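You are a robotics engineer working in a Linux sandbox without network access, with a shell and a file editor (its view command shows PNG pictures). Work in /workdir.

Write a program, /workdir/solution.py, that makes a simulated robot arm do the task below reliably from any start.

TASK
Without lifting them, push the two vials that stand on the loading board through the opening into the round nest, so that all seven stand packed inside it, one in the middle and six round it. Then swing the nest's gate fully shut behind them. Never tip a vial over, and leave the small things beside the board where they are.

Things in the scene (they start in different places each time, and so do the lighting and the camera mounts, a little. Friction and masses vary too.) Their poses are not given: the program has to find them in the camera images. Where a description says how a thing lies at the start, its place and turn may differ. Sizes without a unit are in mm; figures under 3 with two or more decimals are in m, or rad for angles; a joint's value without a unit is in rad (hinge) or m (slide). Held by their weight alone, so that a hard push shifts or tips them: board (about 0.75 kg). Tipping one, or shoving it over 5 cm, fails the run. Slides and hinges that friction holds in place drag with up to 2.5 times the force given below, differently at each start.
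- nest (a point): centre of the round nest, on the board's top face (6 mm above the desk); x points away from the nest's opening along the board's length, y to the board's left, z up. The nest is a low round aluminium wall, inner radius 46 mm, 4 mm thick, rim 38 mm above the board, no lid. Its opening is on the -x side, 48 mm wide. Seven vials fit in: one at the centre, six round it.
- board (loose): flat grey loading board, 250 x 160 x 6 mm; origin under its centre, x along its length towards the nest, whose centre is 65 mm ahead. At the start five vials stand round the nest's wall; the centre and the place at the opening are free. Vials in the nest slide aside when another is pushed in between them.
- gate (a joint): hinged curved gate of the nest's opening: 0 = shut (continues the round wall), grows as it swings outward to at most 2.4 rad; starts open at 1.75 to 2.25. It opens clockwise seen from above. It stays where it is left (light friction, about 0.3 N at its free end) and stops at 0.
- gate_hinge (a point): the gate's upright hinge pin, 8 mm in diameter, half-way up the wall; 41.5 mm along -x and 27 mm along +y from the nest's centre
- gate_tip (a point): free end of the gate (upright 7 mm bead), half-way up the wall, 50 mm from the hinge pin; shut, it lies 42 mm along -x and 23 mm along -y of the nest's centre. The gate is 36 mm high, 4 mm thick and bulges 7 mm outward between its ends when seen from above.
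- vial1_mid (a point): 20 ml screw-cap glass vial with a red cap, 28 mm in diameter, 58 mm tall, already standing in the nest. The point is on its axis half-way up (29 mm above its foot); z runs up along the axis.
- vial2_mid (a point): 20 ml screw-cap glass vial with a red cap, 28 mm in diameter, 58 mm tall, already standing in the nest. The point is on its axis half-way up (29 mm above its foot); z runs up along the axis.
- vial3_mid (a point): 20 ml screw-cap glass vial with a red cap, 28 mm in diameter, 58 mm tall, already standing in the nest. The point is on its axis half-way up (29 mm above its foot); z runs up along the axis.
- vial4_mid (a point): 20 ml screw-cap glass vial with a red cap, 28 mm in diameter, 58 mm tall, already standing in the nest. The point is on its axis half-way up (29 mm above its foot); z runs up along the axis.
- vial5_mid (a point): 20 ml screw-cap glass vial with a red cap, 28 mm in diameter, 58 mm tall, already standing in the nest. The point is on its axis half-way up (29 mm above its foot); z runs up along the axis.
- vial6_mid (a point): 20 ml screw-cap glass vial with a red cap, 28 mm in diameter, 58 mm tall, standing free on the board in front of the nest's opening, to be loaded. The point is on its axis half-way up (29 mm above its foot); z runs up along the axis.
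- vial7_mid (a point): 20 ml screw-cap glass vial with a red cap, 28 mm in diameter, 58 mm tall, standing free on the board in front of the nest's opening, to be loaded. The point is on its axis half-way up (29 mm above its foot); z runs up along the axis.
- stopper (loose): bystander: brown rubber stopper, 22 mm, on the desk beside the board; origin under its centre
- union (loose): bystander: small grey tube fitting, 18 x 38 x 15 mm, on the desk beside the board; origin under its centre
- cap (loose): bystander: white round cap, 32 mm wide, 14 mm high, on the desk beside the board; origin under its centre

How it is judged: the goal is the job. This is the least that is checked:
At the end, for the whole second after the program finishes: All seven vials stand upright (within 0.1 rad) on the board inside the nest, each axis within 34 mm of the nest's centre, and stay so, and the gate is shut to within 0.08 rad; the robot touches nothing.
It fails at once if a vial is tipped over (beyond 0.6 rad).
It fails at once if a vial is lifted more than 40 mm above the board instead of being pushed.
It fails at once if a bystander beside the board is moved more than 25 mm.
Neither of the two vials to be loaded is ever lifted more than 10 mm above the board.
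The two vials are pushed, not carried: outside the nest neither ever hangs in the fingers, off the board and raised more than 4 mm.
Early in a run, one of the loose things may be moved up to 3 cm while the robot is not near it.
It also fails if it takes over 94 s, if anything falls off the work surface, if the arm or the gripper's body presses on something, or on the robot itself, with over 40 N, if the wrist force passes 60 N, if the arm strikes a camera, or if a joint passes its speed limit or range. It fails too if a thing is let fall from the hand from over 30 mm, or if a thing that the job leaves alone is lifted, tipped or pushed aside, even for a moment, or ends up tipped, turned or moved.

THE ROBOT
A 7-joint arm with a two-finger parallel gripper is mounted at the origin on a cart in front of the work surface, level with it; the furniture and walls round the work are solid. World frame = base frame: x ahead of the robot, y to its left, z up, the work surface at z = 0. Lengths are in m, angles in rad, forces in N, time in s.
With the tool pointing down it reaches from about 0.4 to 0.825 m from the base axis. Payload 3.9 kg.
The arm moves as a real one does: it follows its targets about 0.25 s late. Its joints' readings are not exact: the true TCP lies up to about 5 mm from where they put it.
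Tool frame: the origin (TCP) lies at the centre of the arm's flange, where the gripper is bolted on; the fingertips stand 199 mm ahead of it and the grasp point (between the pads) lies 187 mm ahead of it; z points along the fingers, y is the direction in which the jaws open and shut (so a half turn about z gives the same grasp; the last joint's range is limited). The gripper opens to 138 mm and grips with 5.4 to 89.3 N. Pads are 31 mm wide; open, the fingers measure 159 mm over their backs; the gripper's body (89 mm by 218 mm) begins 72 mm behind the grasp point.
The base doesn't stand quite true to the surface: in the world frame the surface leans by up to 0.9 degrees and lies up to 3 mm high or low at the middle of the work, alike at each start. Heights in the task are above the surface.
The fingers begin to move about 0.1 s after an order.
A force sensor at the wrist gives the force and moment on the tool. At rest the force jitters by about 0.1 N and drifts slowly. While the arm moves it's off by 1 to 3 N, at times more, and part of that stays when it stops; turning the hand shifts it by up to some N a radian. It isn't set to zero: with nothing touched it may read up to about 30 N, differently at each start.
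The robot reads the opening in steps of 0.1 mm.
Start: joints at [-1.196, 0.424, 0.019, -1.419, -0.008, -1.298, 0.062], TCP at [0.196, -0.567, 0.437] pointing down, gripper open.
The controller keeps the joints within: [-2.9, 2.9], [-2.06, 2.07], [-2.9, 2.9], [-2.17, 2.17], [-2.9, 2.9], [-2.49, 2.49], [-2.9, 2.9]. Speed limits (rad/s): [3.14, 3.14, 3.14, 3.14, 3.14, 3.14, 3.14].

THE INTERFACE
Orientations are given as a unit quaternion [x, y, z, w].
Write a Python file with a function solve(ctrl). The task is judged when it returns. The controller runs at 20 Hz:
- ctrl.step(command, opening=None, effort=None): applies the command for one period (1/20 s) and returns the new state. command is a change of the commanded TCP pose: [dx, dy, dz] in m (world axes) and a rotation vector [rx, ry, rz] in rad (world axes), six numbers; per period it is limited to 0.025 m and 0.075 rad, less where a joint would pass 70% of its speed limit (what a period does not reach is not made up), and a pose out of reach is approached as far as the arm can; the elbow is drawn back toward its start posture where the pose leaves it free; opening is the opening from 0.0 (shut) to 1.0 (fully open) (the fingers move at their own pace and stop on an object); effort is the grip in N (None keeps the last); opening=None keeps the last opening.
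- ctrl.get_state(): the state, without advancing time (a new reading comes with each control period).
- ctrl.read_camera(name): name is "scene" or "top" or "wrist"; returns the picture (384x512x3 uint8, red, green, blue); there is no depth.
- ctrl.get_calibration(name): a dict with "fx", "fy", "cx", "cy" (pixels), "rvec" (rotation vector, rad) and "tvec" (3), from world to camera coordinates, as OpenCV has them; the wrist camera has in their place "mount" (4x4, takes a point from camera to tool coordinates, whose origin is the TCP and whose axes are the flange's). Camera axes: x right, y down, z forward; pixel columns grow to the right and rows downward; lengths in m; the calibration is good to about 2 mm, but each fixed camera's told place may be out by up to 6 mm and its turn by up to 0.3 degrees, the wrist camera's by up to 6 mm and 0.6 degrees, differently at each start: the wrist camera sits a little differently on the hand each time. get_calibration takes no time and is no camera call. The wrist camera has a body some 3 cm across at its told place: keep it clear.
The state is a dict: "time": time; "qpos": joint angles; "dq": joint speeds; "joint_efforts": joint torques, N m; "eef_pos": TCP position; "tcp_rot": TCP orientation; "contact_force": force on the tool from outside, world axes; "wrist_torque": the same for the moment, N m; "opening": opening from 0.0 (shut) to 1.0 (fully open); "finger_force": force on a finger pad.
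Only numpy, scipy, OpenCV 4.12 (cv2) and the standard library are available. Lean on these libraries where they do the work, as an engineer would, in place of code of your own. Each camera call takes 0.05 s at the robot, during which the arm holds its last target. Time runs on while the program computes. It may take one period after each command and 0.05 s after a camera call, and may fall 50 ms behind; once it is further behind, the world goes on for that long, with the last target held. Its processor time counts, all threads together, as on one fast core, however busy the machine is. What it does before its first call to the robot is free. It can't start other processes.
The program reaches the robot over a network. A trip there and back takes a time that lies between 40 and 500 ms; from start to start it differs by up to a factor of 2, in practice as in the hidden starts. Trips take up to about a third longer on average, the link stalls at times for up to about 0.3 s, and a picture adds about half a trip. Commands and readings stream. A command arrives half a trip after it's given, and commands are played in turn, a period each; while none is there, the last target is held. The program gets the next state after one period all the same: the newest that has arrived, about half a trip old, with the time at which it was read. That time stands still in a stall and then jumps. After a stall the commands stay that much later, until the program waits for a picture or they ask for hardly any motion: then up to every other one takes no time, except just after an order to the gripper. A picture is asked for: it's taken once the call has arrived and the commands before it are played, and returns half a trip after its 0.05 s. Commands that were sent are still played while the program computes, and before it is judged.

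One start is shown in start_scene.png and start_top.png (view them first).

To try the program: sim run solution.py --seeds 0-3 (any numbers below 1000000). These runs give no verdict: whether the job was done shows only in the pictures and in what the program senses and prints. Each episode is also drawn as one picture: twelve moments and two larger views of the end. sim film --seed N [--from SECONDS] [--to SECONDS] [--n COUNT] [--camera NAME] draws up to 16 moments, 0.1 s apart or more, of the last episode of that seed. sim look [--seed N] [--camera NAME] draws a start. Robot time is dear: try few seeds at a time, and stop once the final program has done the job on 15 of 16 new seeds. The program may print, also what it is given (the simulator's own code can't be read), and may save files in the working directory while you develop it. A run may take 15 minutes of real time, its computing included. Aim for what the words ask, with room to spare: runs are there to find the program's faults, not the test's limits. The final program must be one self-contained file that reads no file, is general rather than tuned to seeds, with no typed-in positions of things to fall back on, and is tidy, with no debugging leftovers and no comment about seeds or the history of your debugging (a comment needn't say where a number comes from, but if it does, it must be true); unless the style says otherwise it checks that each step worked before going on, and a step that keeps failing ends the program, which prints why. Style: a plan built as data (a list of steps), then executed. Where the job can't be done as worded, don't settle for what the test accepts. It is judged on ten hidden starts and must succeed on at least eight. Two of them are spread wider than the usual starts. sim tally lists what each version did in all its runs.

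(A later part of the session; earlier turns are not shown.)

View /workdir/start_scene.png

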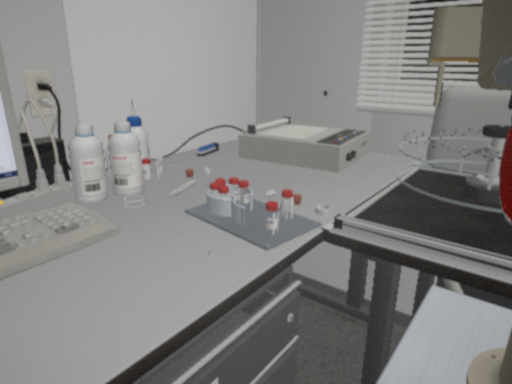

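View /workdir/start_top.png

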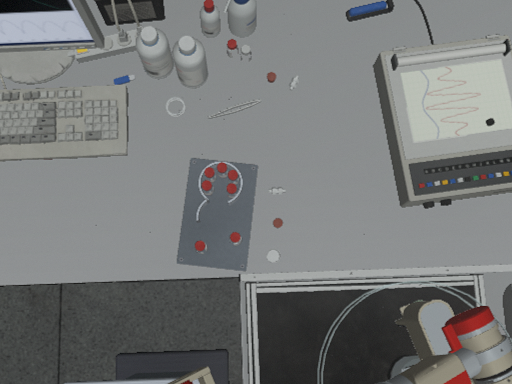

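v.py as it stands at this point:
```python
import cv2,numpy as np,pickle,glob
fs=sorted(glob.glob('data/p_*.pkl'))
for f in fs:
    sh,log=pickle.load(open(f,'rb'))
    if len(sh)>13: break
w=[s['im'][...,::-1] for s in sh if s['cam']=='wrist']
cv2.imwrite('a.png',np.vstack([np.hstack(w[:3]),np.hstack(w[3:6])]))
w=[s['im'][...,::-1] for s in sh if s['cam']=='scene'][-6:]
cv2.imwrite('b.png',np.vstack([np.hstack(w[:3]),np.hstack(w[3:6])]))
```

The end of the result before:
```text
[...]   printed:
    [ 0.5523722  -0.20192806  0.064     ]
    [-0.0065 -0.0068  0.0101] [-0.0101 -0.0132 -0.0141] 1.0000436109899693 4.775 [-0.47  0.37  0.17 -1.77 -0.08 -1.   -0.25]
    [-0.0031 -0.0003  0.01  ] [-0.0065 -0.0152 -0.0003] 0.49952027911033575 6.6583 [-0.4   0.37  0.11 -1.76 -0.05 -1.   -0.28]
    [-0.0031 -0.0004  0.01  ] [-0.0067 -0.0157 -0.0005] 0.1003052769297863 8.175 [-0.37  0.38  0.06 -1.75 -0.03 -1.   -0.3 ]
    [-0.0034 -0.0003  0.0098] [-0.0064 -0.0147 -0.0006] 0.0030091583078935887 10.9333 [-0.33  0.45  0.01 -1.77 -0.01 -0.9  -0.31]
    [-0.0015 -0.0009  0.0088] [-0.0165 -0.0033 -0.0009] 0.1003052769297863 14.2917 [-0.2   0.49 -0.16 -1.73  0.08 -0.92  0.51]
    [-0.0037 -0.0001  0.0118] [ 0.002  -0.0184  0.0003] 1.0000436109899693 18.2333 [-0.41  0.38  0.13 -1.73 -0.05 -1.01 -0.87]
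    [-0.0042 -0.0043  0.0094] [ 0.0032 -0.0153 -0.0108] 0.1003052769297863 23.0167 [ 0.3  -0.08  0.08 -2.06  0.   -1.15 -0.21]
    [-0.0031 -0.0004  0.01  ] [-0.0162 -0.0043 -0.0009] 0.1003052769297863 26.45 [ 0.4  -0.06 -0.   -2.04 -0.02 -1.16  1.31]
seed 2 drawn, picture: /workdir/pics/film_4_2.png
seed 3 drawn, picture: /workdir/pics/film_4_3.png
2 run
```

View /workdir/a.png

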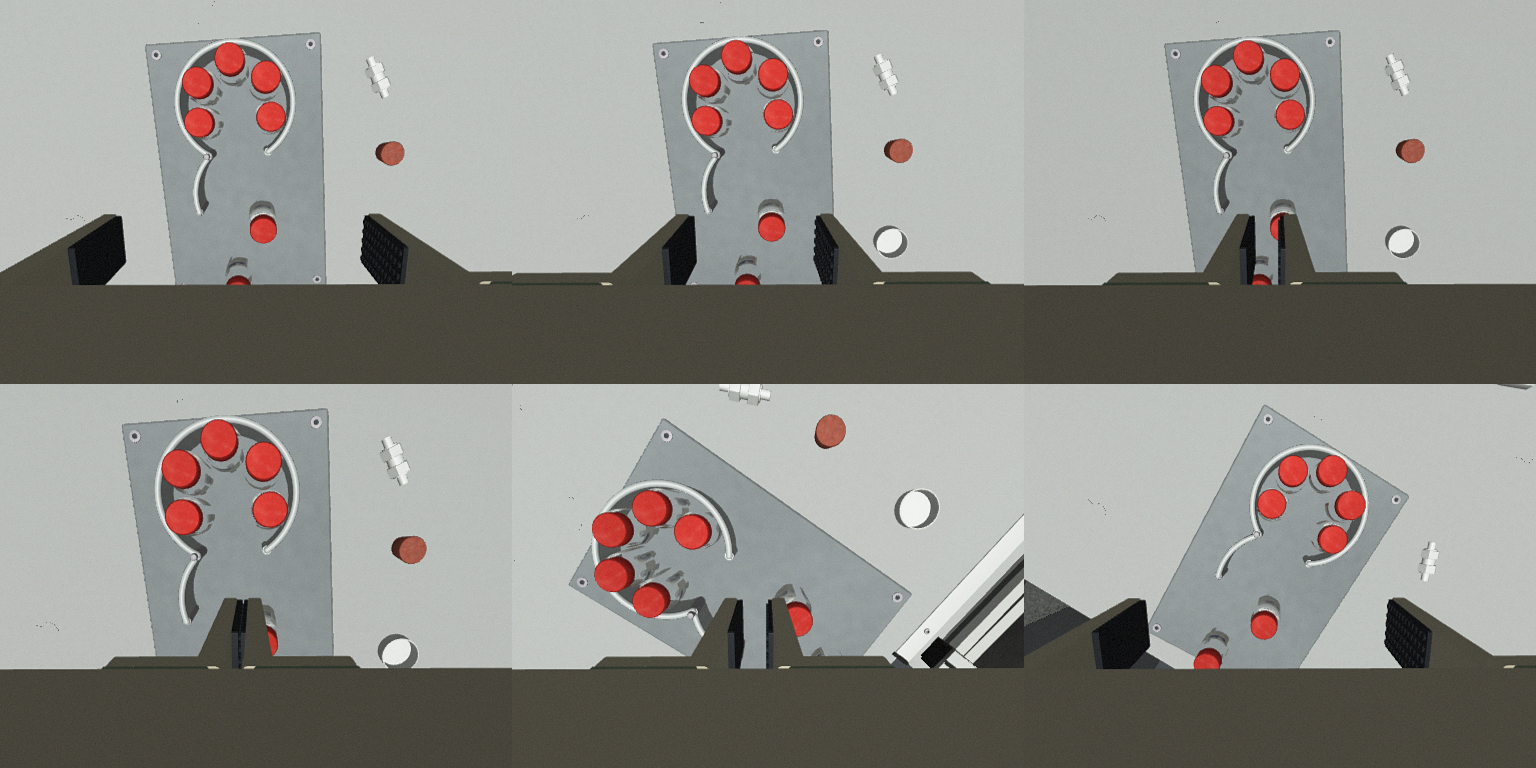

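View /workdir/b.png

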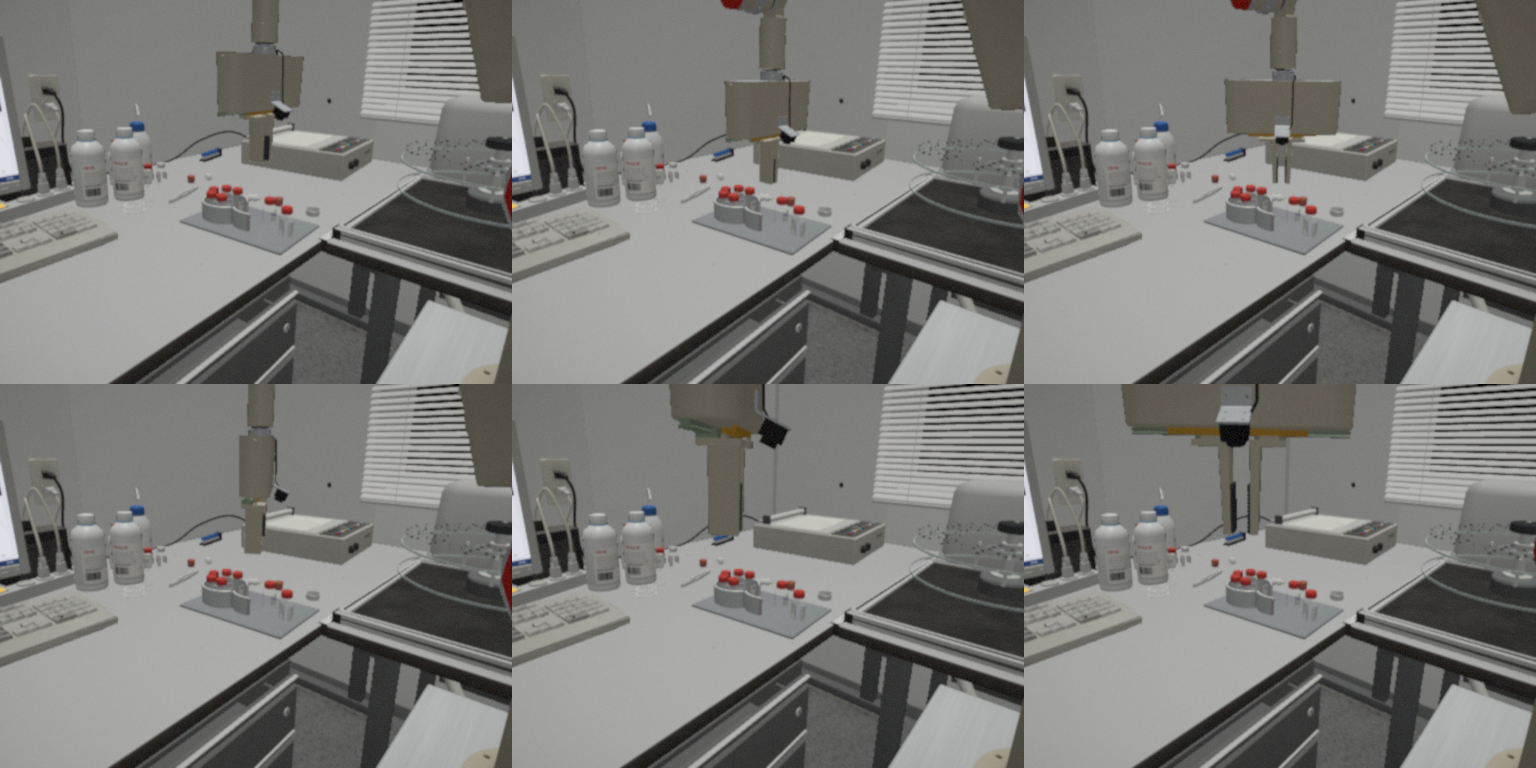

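```bash
cd /workdir; cat > v.py <<'E'
import cv2,numpy as np,pickle,glob
from scipy.spatial.transform import Rotation as R
np.set_printoptions(precision=1,suppress=True,linewidth=200)
fs=sorted(glob.glob('data/p_*.pkl'))
W=[]
for f in fs:
    sh,log=pickle.load(open(f,'rb'))
    w={s['tag']:s['im'][...,::-1] for s in sh}
    g=lambda a:cv2.resize((255*(a/255.)**0.6).astype(np.uint8),None,fx=5,fy=5,interpolation=cv2.INTER_CUBIC)
    W.append(np.hstack([g(w['over'][200:300,55:145]),g(w['over'][200:300,340:430]),g(w['lowyaw'][200:300,180:300])]))
cv2.imwrite('a.png',np.vstack(W))
for k,(p,s) in enumerate(log[:330]):
    if k%4==0: print(k,'%.2f'%s['time'],p*1000,(s['eef_pos']-p)*1000,s['contact_force'],'%.3f'%s['opening'])
print(sh[0]['s'])
cv2.imwrite('b.png',np.hstack([cv2.resize(w['low'][0:260,110:350],None,fx=4,fy=4,interpolation=cv2.INTER_CUBIC),cv2.resize(w['s7'][20:160,150:280],(966,1040),interpolation=cv2.INTER_CUBIC) if 's7' in w else np.zeros((1040,1,3),np.uint8)]))
E
python3 v.py
```

View /workdir/a.png

View /workdir/b.png

```text
0 0.84 [ 199.4 -566.4  427.2] [-0.3 -0.3  0.4] [ 6.2  1.  -1.7] 1.000
4 1.06 [ 205.1 -559.5  425.3] [-6.  -7.2  2.4] [ 6.4  0.5 -1.5] 1.000
8 1.26 [ 217.5 -544.5  421.3] [-18.5 -22.2   6.2] [ 6.2  0.3 -1.6] 1.000
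12 1.46 [ 235.7 -522.7  415.5] [-36.4 -41.6  16.1] [ 5.6 -0.5 -0.4] 1.000
16 1.64 [ 258.4 -495.4  408.2] [-51.2 -57.1  23.6] [ 4.9  0.1 -0.6] 1.000
20 1.86 [ 284.6 -463.9  399.8] [-58.6 -67.1  27.7] [ 6.2 -0.9 -0.6] 1.000
24 2.05 [ 313.2 -429.5  390.7] [-66.6 -77.4  30.7] [ 4.6  0.4 -1.1] 1.000
28 2.23 [ 343.2 -393.4  381.1] [-76.3 -89.4  33.9] [ 6.1  0.3 -0.4] 1.000
32 2.45 [ 373.4 -357.   371.4] [-76.6 -90.1  34. ] [ 5.3 -0.2 -0.3] 1.000
36 2.66 [ 402.9 -321.6  361.9] [-75.6 -89.1  33.8] [ 7.2  0.7 -2.9] 1.000
40 2.84 [ 430.4 -288.5  353.1] [-75.7 -89.2  33.9] [ 7.1  0.6 -0.3] 1.000
44 3.06 [ 455.  -258.9  345.2] [-68.3 -79.9  31.8] [ 5.  -0.5 -1.4] 1.000
48 3.24 [ 475.5 -234.2  338.6] [-63.5 -72.7  33.2] [ 6.2 -0.3 -0.8] 1.000
52 3.45 [ 491.  -215.7  333.7] [-52.2 -58.4  30.4] [ 4.8  1.1 -1.2] 1.000
56 3.66 [ 500.2 -204.6  330.7] [-38.6 -41.3  23.4] [ 6.3  0.4 -0.9] 1.000
60 3.86 [ 502.4 -201.9  330. ] [-24.8 -22.3  14.5] [ 5.3  1.7 -2.1] 1.000
64 4.04 [ 502.4 -201.9  330. ] [-11.3  -8.6  11.7] [ 6.3 -0.  -1. ] 1.000
68 4.23 [ 502.4 -201.9  330. ] [-3.4  1.1 10.3] [ 6.5  1.  -1.3] 1.000
72 4.41 [ 502.4 -201.9  330. ] [-2.4  1.8 10.1] [ 5.5  0.8 -1. ] 1.000
76 4.66 [ 502.4 -201.9  330. ] [-5.4 -5.5 10. ] [ 5.9  0.6 -1. ] 1.000
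80 5.64 [ 502.4 -201.9  330. ] [-4.  -2.9 10. ] [ 6.1  0.5 -1. ] 1.000
84 5.83 [ 502.4 -201.9  330. ] [-4.6 -3.4 10. ] [ 6.3  0.5 -1. ] 1.000
88 6.03 [ 502.4 -201.9  330. ] [-3.6 -0.8  9.9] [ 5.6  1.  -1. ] 0.817
92 6.22 [ 502.4 -201.9  330. ] [-3.3 -0.3 10. ] [ 5.6  0.9 -0.9] 0.519
96 6.42 [ 502.4 -201.9  330. ] [-3.1 -0.2 10. ] [ 5.9  0.9 -0.9] 0.501
100 6.62 [ 502.4 -201.9  330. ] [-3.1 -0.3 10. ] [ 5.8  1.  -0.7] 0.500
104 7.22 [ 502.4 -201.9  330. ] [-3.1 -0.4 10. ] [ 5.8  0.8 -0.8] 0.500
108 7.44 [ 502.4 -201.9  330. ] [-3.1 -0.4 10. ] [ 5.7  0.9 -0.7] 0.457
112 7.63 [ 502.4 -201.9  330. ] [-3.1 -0.4 10. ] [ 5.9  0.8 -0.7] 0.137
116 7.83 [ 502.4 -201.9  330. ] [-3.1 -0.4 10. ] [ 5.7  0.8 -0.7] 0.100
120 8.04 [ 502.4 -201.9  330. ] [-3.1 -0.4 10. ] [ 5.7  0.9 -0.6] 0.100
124 9.02 [ 502.4 -201.9  329.7] [-3.1 -0.4 10.3] [ 5.8  0.8 -0.9] 0.100
128 9.22 [ 503.9 -201.9  323. ] [-4.6 -0.4 17. ] [ 5.7  0.9 -0.9] 0.100
132 9.39 [ 506.6 -201.9  310.9] [-7.3 -0.4 29. ] [ 5.6  0.7 -0.8] 0.040
136 9.60 [ 509.6 -201.9  297.7] [-9.4 -0.4 39.1] [ 5.5  0.6 -0.4] 0.003
140 9.79 [ 511.8 -201.9  287.7] [-7.6 -1.1 41.9] [ 5.3  1.1 -0.6] 0.003
144 9.99 [ 512.4 -201.9  285. ] [-6.  -0.9 31.2] [ 5.7  0.5 -2. ] 0.003
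148 10.18 [ 512.4 -201.9  285. ] [-4.6 -0.5 19.4] [ 5.8  0.5 -1.3] 0.003
152 10.40 [ 512.4 -201.9  285. ] [-3.4 -0.4 12.1] [ 5.6  0.9 -1.6] 0.003
156 10.59 [ 512.4 -201.9  285. ] [-3.1 -0.4 10.5] [ 5.4  0.8 -1. ] 0.003
160 10.81 [ 512.4 -201.9  285. ] [-3.3 -0.3 10. ] [ 5.5  0.7 -1.1] 0.003
164 11.84 [ 512.4 -201.9  285. ] [-3.9 -0.1  9.2] [ 5.5  0.7 -1.3] 0.003
168 12.03 [ 512.4 -201.9  285. ] [-4.  -0.1  9.2] [ 5.6  0.6 -1.2] 0.003
172 12.24 [ 512.4 -201.9  285. ] [-3.4 -0.3  9.9] [ 5.7  0.6 -0.8] 0.093
176 12.44 [ 512.4 -201.9  285. ] [-3.2 -0.4  9.9] [ 5.8  0.5 -1.2] 0.100
180 12.62 [ 512.4 -201.9  285. ] [-3.1 -0.4  9.9] [ 5.9  0.2 -1.3] 0.100
184 12.82 [ 512.4 -201.9  285. ] [-2.8 -0.4  9.9] [ 5.6  0.6 -1.4] 0.100
188 13.03 [ 512.4 -201.9  285. ] [-2.8 -0.4  9.8] [ 6.4  0.9 -0.5] 0.100
192 13.23 [ 512.4 -201.9  285. ] [-2.7 -0.3  9.8] [ 5.4 -0.1 -1. ] 0.100
196 13.44 [ 512.4 -201.9  285. ] [-2.7 -0.2  9.8] [ 6.1  0.7 -1. ] 0.100
200 13.64 [ 512.4 -201.9  285. ] [-2.6 -0.2  9.9] [ 6.7  0.6 -1.1] 0.100
204 13.84 [ 512.4 -201.9  285. ] [-2.8 -0.1  9.9] [ 6.1  0.8 -0.9] 0.100
208 14.04 [ 512.4 -201.9  285. ] [-2.7 -1.1  9.5] [ 5.7  1.2 -0.8] 0.100
212 14.24 [ 512.4 -201.9  285. ] [-1.7 -0.9  8.9] [ 5.9  0.9 -1.2] 0.100
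216 15.40 [ 512.4 -201.9  285.7] [-3.1 -0.4  9.3] [ 5.7  0.6 -1.2] 0.100
220 15.59 [ 512.4 -201.9  288.7] [-3.1 -0.4  6.3] [ 5.8  0.7 -1.2] 0.132
224 15.80 [ 512.4 -201.9  293.3] [-3.1 -0.4  2.4] [ 6.6  0.5 -1.1] 0.509
228 15.98 [ 512.4 -201.9  299.2] [-3.1 -0.4 -1.3] [ 6.7 -0.5 -1.4] 0.871
232 16.16 [ 512.4 -201.9  305.8] [-3.2 -0.4 -4.3] [ 6.   0.9 -1.4] 0.997
236 16.40 [ 512.4 -201.9  312.5] [-3.2 -0.4 -5. ] [ 4.9  0.2 -0.9] 1.000
240 16.57 [ 512.4 -201.9  318.8] [-3.2 -0.5 -6. ] [ 6.2  0.7 -0.6] 1.000
244 16.80 [ 512.4 -201.9  324.2] [-3.2 -0.5 -3.9] [ 6.3  1.  -2. ] 1.000
248 16.99 [ 512.4 -201.9  328.1] [-3.5 -0.4 -1.7] [ 6.2  0.1 -0.6] 1.000
252 17.19 [ 512.4 -201.9  329.9] [-4.1 -0.2  1.5] [ 6.4  1.2 -1.1] 1.000
256 17.38 [ 512.4 -201.9  330. ] [-4.9  0.   4.9] [ 5.5  0.1 -1.2] 1.000
260 17.58 [ 512.4 -201.9  330. ] [-5.8  0.3  6.7] [ 5.7  0.5 -1.1] 1.000
264 17.77 [ 512.4 -201.9  330. ] [-5.1  0.9  8.2] [ 6.1  1.3 -0.9] 1.000
268 17.98 [ 512.4 -201.9  330. ] [-4.  -0.  10.3] [ 5.7  0.4 -1. ] 1.000
272 18.20 [ 512.4 -201.9  330. ] [-3.7 -0.1 11.6] [ 6.  -0.1 -0.9] 1.000
276 19.18 [ 511.1 -199.7  330.7] [-1.8 -2.6  9.3] [ 5.9  0.5 -1. ] 1.000
280 19.38 [ 505.5 -190.6  333.4] [  3.7 -11.7   6.6] [ 5.9  0.3 -1. ] 0.968
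284 19.54 [ 496.2 -175.2  338. ] [ 13.1 -26.1   2. ] [ 6.2  0.1 -1.1] 0.673
288 19.75 [ 483.9 -154.8  344.1] [ 24.  -40.6  -2.5] [ 6.7 -0.5 -0.5] 0.262
292 19.97 [ 469.1 -130.3  351.4] [ 28.1 -50.2  -5. ] [ 4.9  0.4 -0.3] 0.102
296 20.13 [ 452.5 -102.8  359.5] [ 35.1 -62.6  -8.3] [ 5.7 -0.2 -1.3] 0.100
300 20.36 [434.8 -73.5 368.3] [ 37.6 -66.7  -9.3] [ 5.3  0.9 -1.1] 0.100
304 20.55 [416.6 -43.4 377.2] [ 40.9 -72.  -10.9] [ 6.5 -0.2 -0.3] 0.100
308 20.77 [398.6 -13.6 386.1] [ 40.6 -72.2 -10.9] [ 4.6 -0.5 -2. ] 0.100
312 20.97 [381.4  14.9 394.6] [ 39.5 -72.9 -10.5] [ 6.   0.4 -1.4] 0.100
316 21.18 [365.6  41.  402.4] [ 36.5 -67.9  -8.9] [ 7.   1.  -0.9] 0.100
320 21.36 [352.   63.6 409.2] [ 34.1 -64.   -7.6] [ 5.   1.2 -1.3] 0.100
324 21.56 [341.1  81.7 414.5] [ 28.5 -55.   -4.9] [ 4.7  1.  -0.3] 0.100
328 21.77 [333.6  94.1 418.2] [ 19.8 -41.7  -0.8] [ 6.1  1.4 -0.8] 0.100
{'time': 0.775, 'qpos': array([-1.2,  0.4,  0. , -1.4, -0. , -1.3,  0.1]), 'dq': array([-0.,  0., -0., -0.,  0., -0., -0.]), 'joint_efforts': array([ -0.6, -28.8,  -1.1,  12. ,  -0.8,  -0.3,  -0. ]), 'eef_pos': array([ 0.2, -0.6,  0.4]), 'tcp_rot': array([ 0.8, -0.6, -0. , -0. ]), 'contact_force': array([ 6.1,  0.2, -1.4]), 'wrist_torque': array([ 0.1, -0. ,  0.1]), 'finger_force': 0.0, 'opening': 1.0000436109899693}
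```

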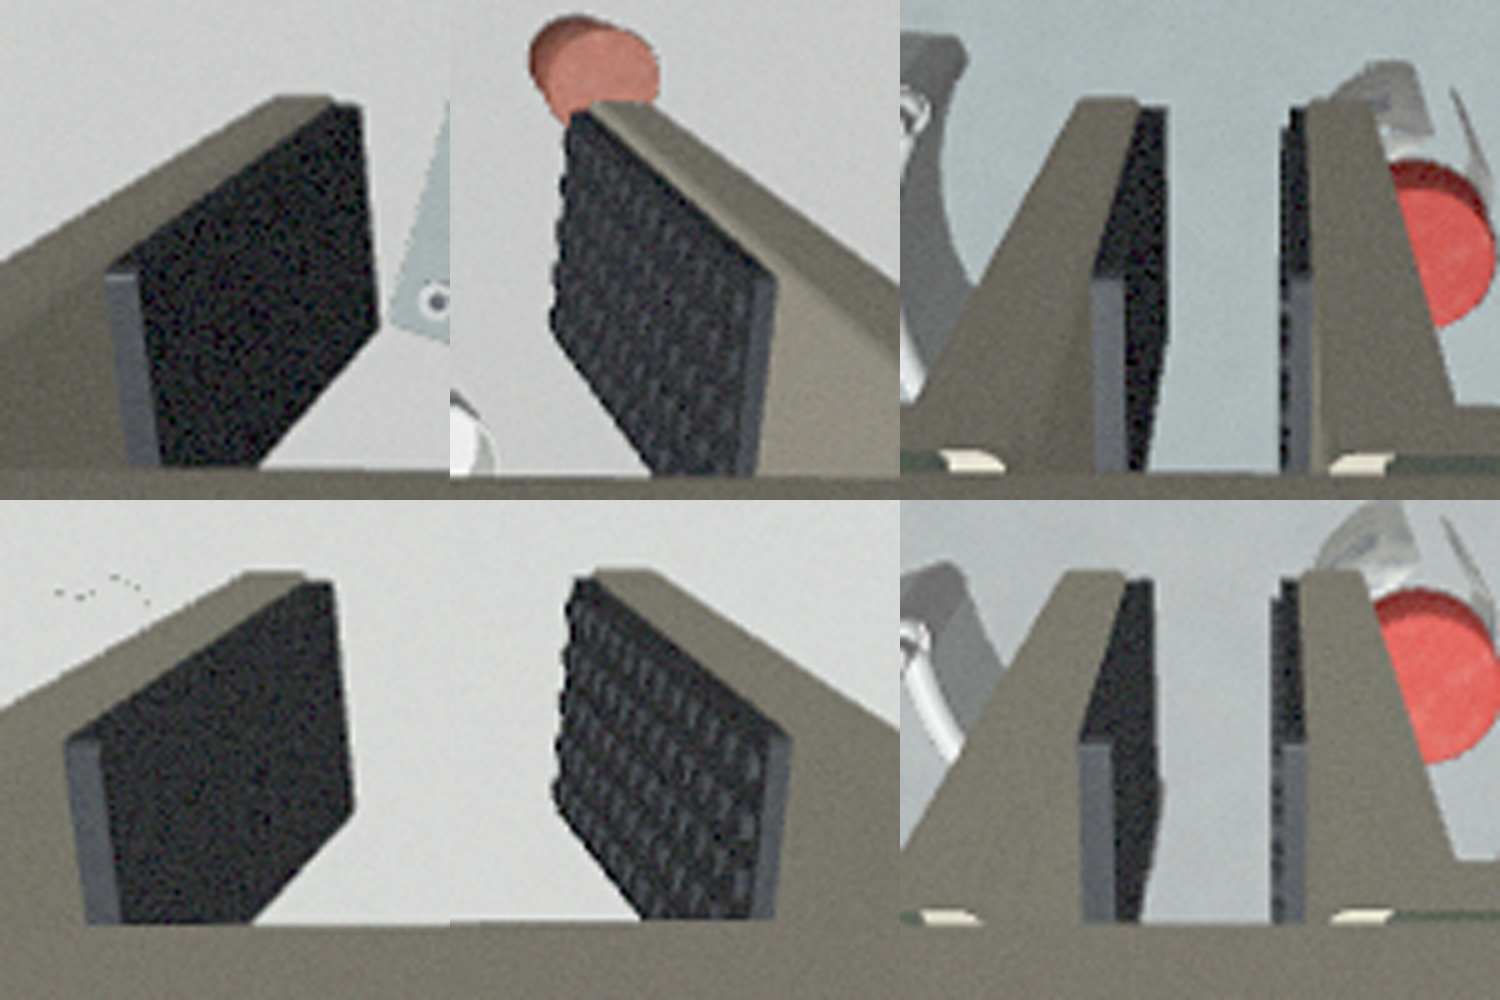

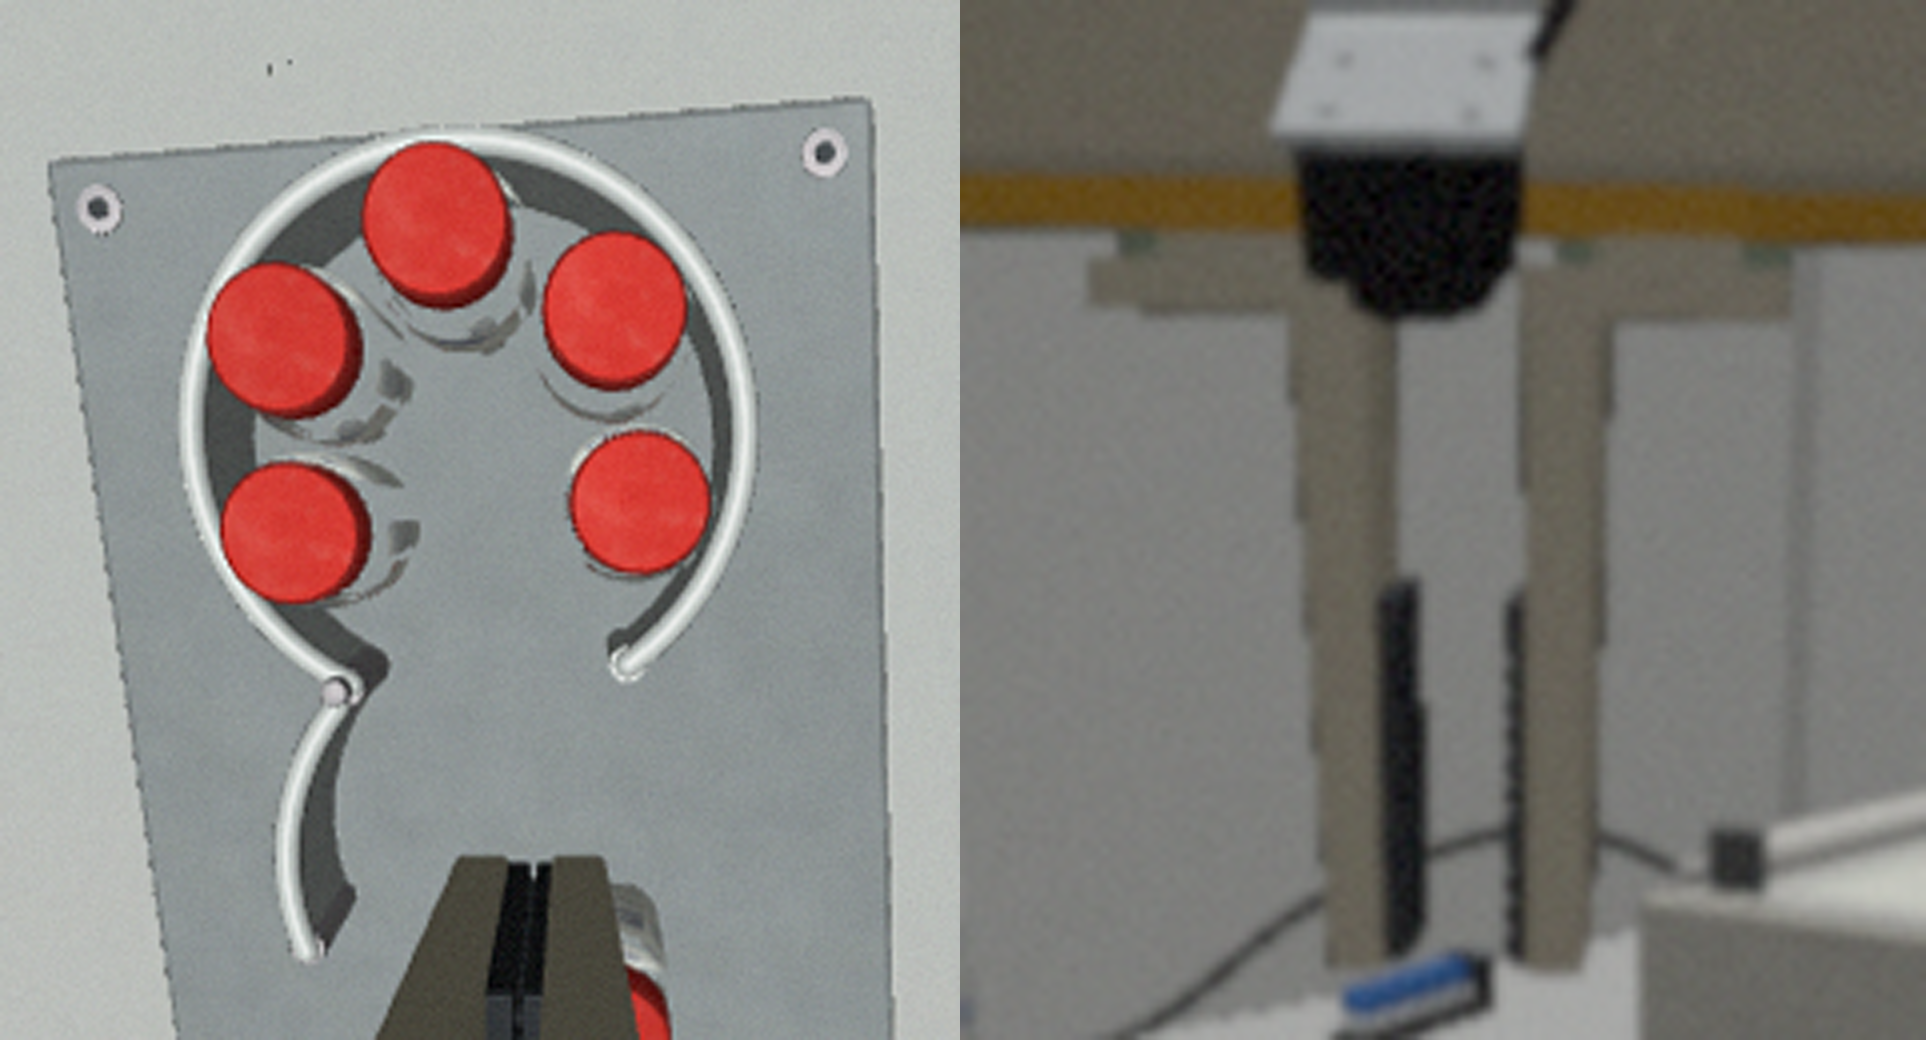

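```bash
cd /workdir; cat > geo.py <<'E'
import cv2,numpy as np,pickle,glob
from scipy.spatial.transform import Rotation as R
from scipy.optimize import least_squares
from scipy.ndimage import map_coordinates, gaussian_filter
np.set_printoptions(precision=2,suppress=True,linewidth=200)
def T(r,t):
    M=np.eye(4);M[:3,:3]=R.from_rotvec(r).as_matrix();M[:3,3]=t;return M
def tool(s): return T(R.from_quat(s['tcp_rot']).as_rotvec(),s['eef_pos'])
def proj(c,M,P):
    Q=(P-M[:3,3])@M[:3,:3];return np.stack([c['fx']*Q[...,0]/Q[...,2]+c['cx'],c['fy']*Q[...,1]/Q[...,2]+c['cy']],-1)
def screws(v):
    c=v['c'];M=tool(v['s'])@c['mount'];g=v['im'].min(2).astype(np.float32)
    xs=np.arange(.3,.8,.0005);ys=np.arange(-.45,.15,.0005);X,Y=np.meshgrid(xs,ys,indexing='ij')
    P=np.stack([X,Y,X*0+.006],-1);uv=proj(c,M,P).astype(np.float32);r=cv2.remap(g,uv,None,cv2.INTER_CUBIC)
    d=np.hypot(*np.mgrid[-12:13,-12:13])*.5;t=gaussian_filter(np.where(d<1.8,-1,np.where(d<4,.7,0)).astype(np.float32),1.2)
    m=cv2.matchTemplate(r,t,cv2.TM_CCOEFF_NORMED);out=[]
    for k in range(5):
        i,j=np.unravel_index(m.argmax(),m.shape);sc=m[i,j]
        f=lambda a,b,c:.5*(a-c)/(a-2*b+c)
        p=np.array([xs[i+12]+.0005*f(*m[i-1:i+2,j]),ys[j+12]+.0005*f(*m[i,j-1:j+2]),.006])
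        m[max(i-20,0):i+20,max(j-20,0):j+20]=0;out.append((sc,p,proj(c,M,p)))
    return out
def edges(g,op):
    w,t0,tap,zp,wp,st=g;h=op*.069;E=[]
    for s in(1,-1):
        y=h+(st if s>0 else 0)
        E+=[([w,s*(h+t0+tap*.005),.194],[w,s*(h+t0+tap*.04),.159],[1,s,0]),
            ([w,s*(h+.0045),.199],[w,s*(h+.009),.199],[1,0,0]),
            ([.012,s*y,zp],[-.012,s*y,zp],[0,-s,0]),
            ([-wp,s*y,.195],[-wp,s*y,.18],[-1,-s,0])]
    return [np.array(e,float) for e in E]
def line(c,M,e):
    a,b=proj(c,M,e[:2]);n=np.array([b[1]-a[1],a[0]-b[0]]);n/=np.linalg.norm(n)
    o=proj(c,M,e[0]+.001*e[2])-a;return a,b,n*np.sign(n@o)
def meas(v,M,g,rng):
    G=gaussian_filter(v['im'].mean(2),.6);out=[]
    for k,e in enumerate(edges(g,v['s']['opening'])):
        if v['s']['opening']<.4 and k%4>1: out.append(np.zeros((0,2)));continue
        a,b,n=line(v['c'],M,e);P=np.linspace(a,b,10);o=np.arange(-rng,rng,.1)
        Q=P[:,None]+o[None,:,None]*n;f=lambda Q:map_coordinates(G,[Q[...,1],Q[...,0]],order=3)
        d=f(Q+.7*n)-f(Q-.7*n);out.append(Q[np.arange(10),d.argmax(1)])
    return out
D=[[v for v in pickle.load(open(f,'rb'))[0] if v['cam']=='wrist'] for f in sorted(glob.glob('data/p_*.pkl'))]
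for V in D:
    for v in V:
        v['sc']=screws(v);print(v['tag'],[(round(float(s),2),(p[:2]*1000).round(1).tolist()) for s,p,_ in v['sc']])
pickle.dump(D,open('data/D.pkl','wb'))
E
python3 geo.py
```

```text
over [(1.0, [541.6, -413.5]), (1.0, [554.5, -413.5]), (1.0, [565.5, -413.5]), (1.0, [670.7, -382.0]), (1.0, [718.6, -382.0])]
half [(1.0, [552.2, -413.0]), (1.0, [610.1, -420.5]), (1.0, [710.2, -386.0]), (0.95, [562.0, -413.0]), (0.92, [670.6, -89.2])]
near [(1.0, [561.3, -406.5]), (0.93, [670.5, -89.1]), (0.91, [625.7, -222.6]), (0.91, [452.9, -16.2]), (0.57, [534.0, -406.5])]
low [(1.0, [452.5, 115.0]), (1.0, [613.5, -359.5]), (1.0, [626.0, -365.5]), (1.0, [638.6, -365.5]), (1.0, [651.6, -365.5])]
lowyaw [(1.0, [525.5, -362.1]), (0.91, [556.4, -362.3]), (0.9, [624.6, -217.4]), (0.87, [669.3, -84.2]), (0.72, [535.5, -362.2])]
yaw [(0.92, [455.2, -18.0]), (0.91, [672.1, -91.3]), (0.91, [627.3, -224.4]), (0.46, [575.8, -153.1]), (0.45, [361.2, 35.2])]
over [(1.0, [434.9, 73.0]), (0.92, [644.4, -256.0]), (0.89, [633.4, -113.9]), (0.83, [411.2, -273.7]), (0.76, [451.0, 71.6])]
half [(0.92, [632.5, -117.0]), (0.87, [642.8, -259.1]), (0.72, [428.8, 65.5]), (0.51, [410.1, 71.0]), (0.48, [658.6, -153.4])]
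near [(0.9, [632.5, -117.0]), (0.89, [642.8, -259.1]), (0.57, [416.0, 75.5]), (0.57, [427.0, 68.0]), (0.51, [384.0, 72.0])]
low [(0.88, [642.7, -259.5]), (0.88, [632.4, -117.1]), (0.86, [654.1, -420.0]), (0.86, [664.5, -420.0]), (0.61, [492.5, 21.5])]
lowyaw [(1.0, [557.0, -427.0]), (0.87, [544.6, -426.0]), (0.87, [632.4, -115.0]), (0.87, [642.8, -257.6]), (0.85, [408.8, -274.3])]
yaw [(1.0, [682.1, -437.0]), (1.0, [700.1, -439.0]), (0.96, [716.5, -439.0]), (0.9, [399.9, -134.4]), (0.9, [632.2, -118.0])]
```

```bash
cd /workdir; sed -i 's/r=cv2.remap(g,uv,None,cv2.INTER_CUBIC)/r=cv2.remap(g,uv,None,cv2.INTER_CUBIC);r+=np.random.randn(*r.shape).astype(np.float32)*3/' geo.py
cat >> geo.py <<'E'
g0=np.array([.0155,.0105,.03,.199,.0152,0.])
for V in D:
    S=[(v,p,uv) for v in V for sc,p,uv in v['sc'] if sc>.75]
    ref=np.array([p for v,p,uv in S if v['tag']=='over'][:2]);ref=ref[np.argsort(ref[:,1])]
    d=ref[1]-ref[0];yaw=np.arctan2(-d[0],d[1]);ctr=ref.mean(0)-.117*np.array([np.cos(yaw),np.sin(yaw),0])
    B0=T([0,0,yaw],ctr);sg=np.array([[1,1,0],[1,-1,0],[-1,1,0],[-1,-1,0]])
    C=sg*[.117,.072,0]@B0[:3,:3].T+ctr
    S=[(v,np.linalg.norm(C-p,axis=1).argmin(),uv) for v,p,uv in S if np.linalg.norm(C-p,axis=1).min()<.015]
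    x=np.r_[np.zeros(12),.117,.072,g0];M0=V[0]['c']['mount'];c=V[0]['c']
    for it,rng in enumerate([9,4,2,1.5]):
        M=M0@T(x[:3],x[3:6]);ms=[meas(v,M,x[14:],rng) for v in V]
        def res(x):
            M=M0@T(x[:3],x[3:6]);B=B0@T(x[6:9],x[9:12]);r=[]
            for v,k,uv in S: r+=list(3*(proj(c,tool(v['s'])@M,B[:3,:3]@(sg[k]*[x[12],x[13],0])+B[:3,3])-uv))
            for v,m in zip(V,ms):
                for e,q in zip(edges(x[14:],v['s']['opening']),m):
                    a,b,n=line(c,M,e);r+=list((q-a)@n*.5)
            return np.r_[r,(x[14:]-g0)/np.array([.002,.002,.05,.002,.002,.002])*(10 if it==0 else 1)]
        o=least_squares(res,x,loss='cauchy',x_scale=.001);x=o.x
    print('mount',np.degrees(x[:3]),x[3:6]*1e3,'board',np.degrees(x[6:9]),x[9:12]*1e3,'screws',x[12:14]*1e3,'geo',x[14:]*1e3)
    print(o.fun[:2*len(S)]/3)
    M=M0@T(x[:3],x[3:6])
    for v,m in zip(V,ms):
        print(v['tag'],np.array([np.median((q-line(c,M,e)[0])@line(c,M,e)[2]) if len(q) else 0 for e,q in zip(edges(x[14:],v['s']['opening']),m)]))
    B=B0@T(x[6:9],x[9:12])@T([0,0,0],[.065,0,0]);ims=[]
    for tag,h in [('low',.058),('low',.037),('lowyaw',.037)]:
        v=[v for v in V if v['tag']==tag][0]
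        X,Y=np.meshgrid(np.arange(.06,-.11,-.00025),np.arange(.07,-.06,-.00025),indexing='ij')
        P=np.stack([X,Y,X*0+h],-1)@B[:3,:3].T+B[:3,3]
        r=cv2.remap(v['im'][...,::-1].copy(),proj(c,tool(v['s'])@M,P).astype(np.float32),None,cv2.INTER_CUBIC)
        f=lambda x,y:(int(round((70-y)*4)),int(round((60-x)*4)))
        cv2.circle(r,f(0,0),192,(255,0,0),1);cv2.circle(r,f(-41.5,27),200,(0,160,0),1);cv2.circle(r,f(-41.5,27),16,(0,160,0),1);cv2.circle(r,f(-42,-23),14,(0,160,0),1);cv2.circle(r,f(0,0),128,(255,255,0),1)
        ims.append(r)
    cv2.imwrite('a.png' if V is D[0] else 'b.png',np.hstack(ims))
E
python3 geo.py
```

View /workdir/a.png

```text
over [(0.93, [670.1, -92.4]), (0.91, [452.9, -18.4]), (0.89, [624.6, -225.7]), (0.34, [496.3, 82.8]), (0.33, [662.7, 23.0])]
half [(0.92, [670.6, -89.2]), (0.9, [625.7, -222.6]), (0.37, [671.2, -173.4]), (0.33, [662.7, 26.2]), (0.31, [310.9, -384.5])]
near [(0.92, [670.6, -89.1]), (0.91, [625.7, -222.6]), (0.9, [452.9, -16.2]), (0.31, [421.1, -238.5]), (0.31, [662.6, 26.3])]
low [(0.9, [625.4, -222.5]), (0.89, [670.3, -89.0]), (0.34, [591.6, -160.9]), (0.34, [662.5, 26.6]), (0.31, [613.9, -100.9])]
lowyaw [(0.89, [624.6, -217.4]), (0.87, [669.3, -84.2]), (0.67, [406.2, -143.6]), (0.37, [662.1, 32.9]), (0.34, [343.2, -209.5])]
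yaw [(0.91, [455.2, -18.0]), (0.9, [672.1, -91.3]), (0.9, [627.3, -224.4]), (0.43, [575.7, -153.2]), (0.39, [361.2, 35.2])]
over [(0.91, [644.4, -256.0]), (0.88, [633.4, -113.9]), (0.83, [411.2, -273.7]), (0.36, [476.0, -14.3]), (0.36, [448.4, -352.9])]
half [(0.92, [632.5, -117.0]), (0.87, [642.8, -259.1]), (0.46, [658.7, -153.4]), (0.32, [405.2, -333.8]), (0.32, [647.1, -196.8])]
near [(0.9, [632.5, -117.0]), (0.89, [642.8, -259.1]), (0.33, [477.6, -25.0]), (0.33, [405.8, -140.3]), (0.32, [405.7, -232.5])]
low [(0.88, [642.7, -259.5]), (0.88, [632.4, -117.1]), (0.36, [437.5, -207.4]), (0.35, [432.5, -173.0]), (0.34, [472.0, -36.4])]
lowyaw [(0.86, [632.4, -115.0]), (0.86, [642.8, -257.6]), (0.84, [408.8, -274.3]), (0.35, [540.7, -151.8]), (0.35, [658.7, -156.6])]
yaw [(0.9, [399.9, -134.4]), (0.89, [632.2, -118.0]), (0.88, [642.5, -259.7]), (0.44, [550.4, -363.0]), (0.37, [527.7, -378.0])]
mount [-0.39 -0.04 -0.3 ] [-2.   -5.46 -1.65] board [ 4349.49 -2903.77  -593.39] [ 25943.85   4601.75 -11741.26] screws [117.  72.] geo [ 14.74  10.12  39.05 198.34  14.44   0.54]
[]
over [-0.11 -0.01  0.11 -0.19  0.1  -0.1  -0.05  0.01]
half [-0.27 -0.11  0.33  0.14 -0.11 -0.    0.01  0.12]
near [-0.22 -0.    0.    0.   -0.1   0.1   0.    0.  ]
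low [ 0.88 -0.    0.    0.    0.01  0.15  0.    0.  ]
lowyaw [-0.16  0.1   0.    0.    0.1   0.1   0.    0.  ]
yaw [-0.02  0.09 -0.14 -0.19  0.1  -0.1   0.    0.01]
mount [-0.35  0.16  0.11] [-1.45 -1.59  3.08] board [-0.18 -0.14 -0.46] [-0.94 -2.19  6.79] screws [113.02  68.74] geo [ 14.61  10.15  36.84 198.31  14.51   0.41]
[ 3.45  2.17  3.66  1.06  1.52  0.98 -0.01 -0.09 -0.11  0.09 -0.02 -0.07 -0.06  0.16  0.03  0.27 -0.61  0.17 -0.01 -0.18 -0.12 -0.18  0.02 -0.03  0.13 -0.05  0.09 -0.56  0.01 -0.13]
over [-0.08 -0.02  0.09 -0.18  0.22  0.03 -0.14  0.04]
half [-0.28  0.24  0.19 -0.05  0.04 -0.08  0.    0.1 ]
near [-0.1  -0.2   0.    0.   -0.01  0.01  0.    0.  ]
low [ 0.18 -0.1   0.    0.    0.1   0.01  0.    0.  ]
lowyaw [-0.11 -0.15  0.    0.   -0.01  0.01  0.    0.  ]
yaw [-0.08 -0.02  0.19 -0.18  0.11  0.03 -0.09  0.09]
```

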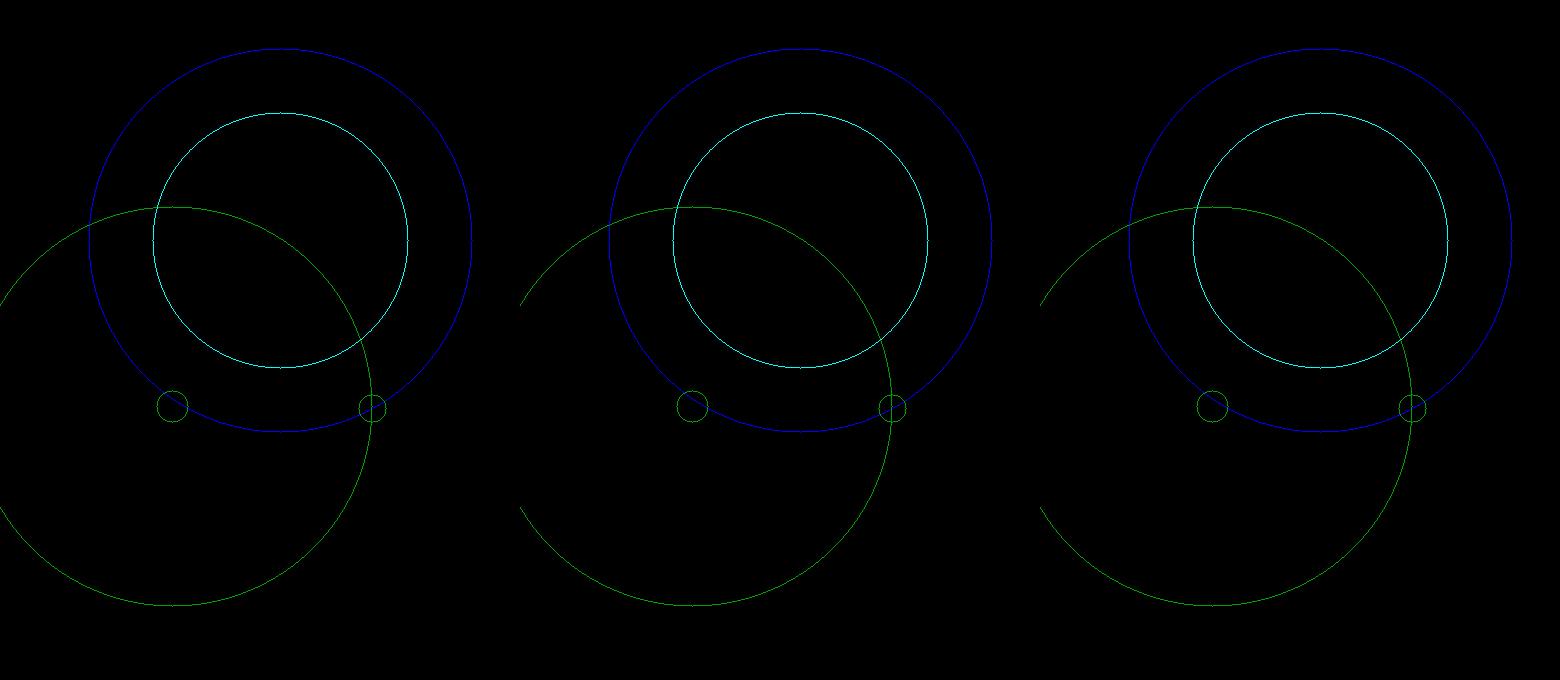

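```bash
cd /workdir; sed -i "s/if sc>.75\]/if sc>.75 and v['tag']!='over']/; s/if v\['tag'\]=='over'\]\[:2\]/if v['tag']=='low'][:2]/; s/\.117/.115/g; s/\.072/.070/g" geo.py; python3 geo.py | tail -n +13
```

View /workdir/a.png

```text
mount [-0.36 -0.22 -0.29] [-1.47 -5.12 -1.36] board [0.19 0.37 0.24] [3.43 3.53 4.47] screws [113.26  69.49] geo [ 14.5   10.13  36.16 198.34  14.64   0.39]
[ 0.03  0.12 -0.02  0.06  0.09  0.09  0.01  0.07  0.01 -0.16 -0.03  0.16 -0.2   0.1  -0.04 -1.02 -0.06 -0.74 -0.08  0.1   0.1  -0.35  0.09 -0.65]
over [-0.21  0.06  0.11 -0.18  0.08 -0.09 -0.06  0.03]
half [-0.21 -0.04  0.24  0.04 -0.08  0.01 -0.05  0.17]
near [-0.05  0.01  0.    0.   -0.08  0.11  0.    0.  ]
low [0.15 0.01 0.   0.   0.06 0.16 0.   0.  ]
lowyaw [-0.08 -0.04  0.    0.    0.12  0.11  0.    0.  ]
yaw [-0.11  0.11 -0.03 -0.18  0.16 -0.09 -0.06  0.03]
mount [-0.27  0.15  0.11] [-1.43 -1.38  3.01] board [-0.24  0.09 -0.12] [-1.03  0.38  6.8 ] screws [113.01  68.88] geo [ 14.65  10.12  37.44 198.31  14.5    0.42]
[ 0.04  0.02 -0.1   0.12  0.03  0.02 -0.04  0.18  0.01  0.23 -0.5   0.17 -0.18 -0.17 -0.01 -0.18  0.07 -0.04  0.02 -0.03  0.12 -0.48  0.09 -0.11]
over [-0.12 -0.02  0.08 -0.14  0.21  0.03 -0.1   0.03]
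half [-0.25  0.24  0.19 -0.05  0.04 -0.08  0.    0.1 ]
near [-0.05 -0.2   0.    0.    0.01  0.01  0.    0.  ]
low [0.24 0.   0.   0.   0.11 0.01 0.   0.  ]
lowyaw [-0.11 -0.1   0.    0.    0.02  0.01  0.    0.  ]
yaw [-0.12 -0.02  0.18 -0.09  0.16  0.03 -0.11  0.09]
```

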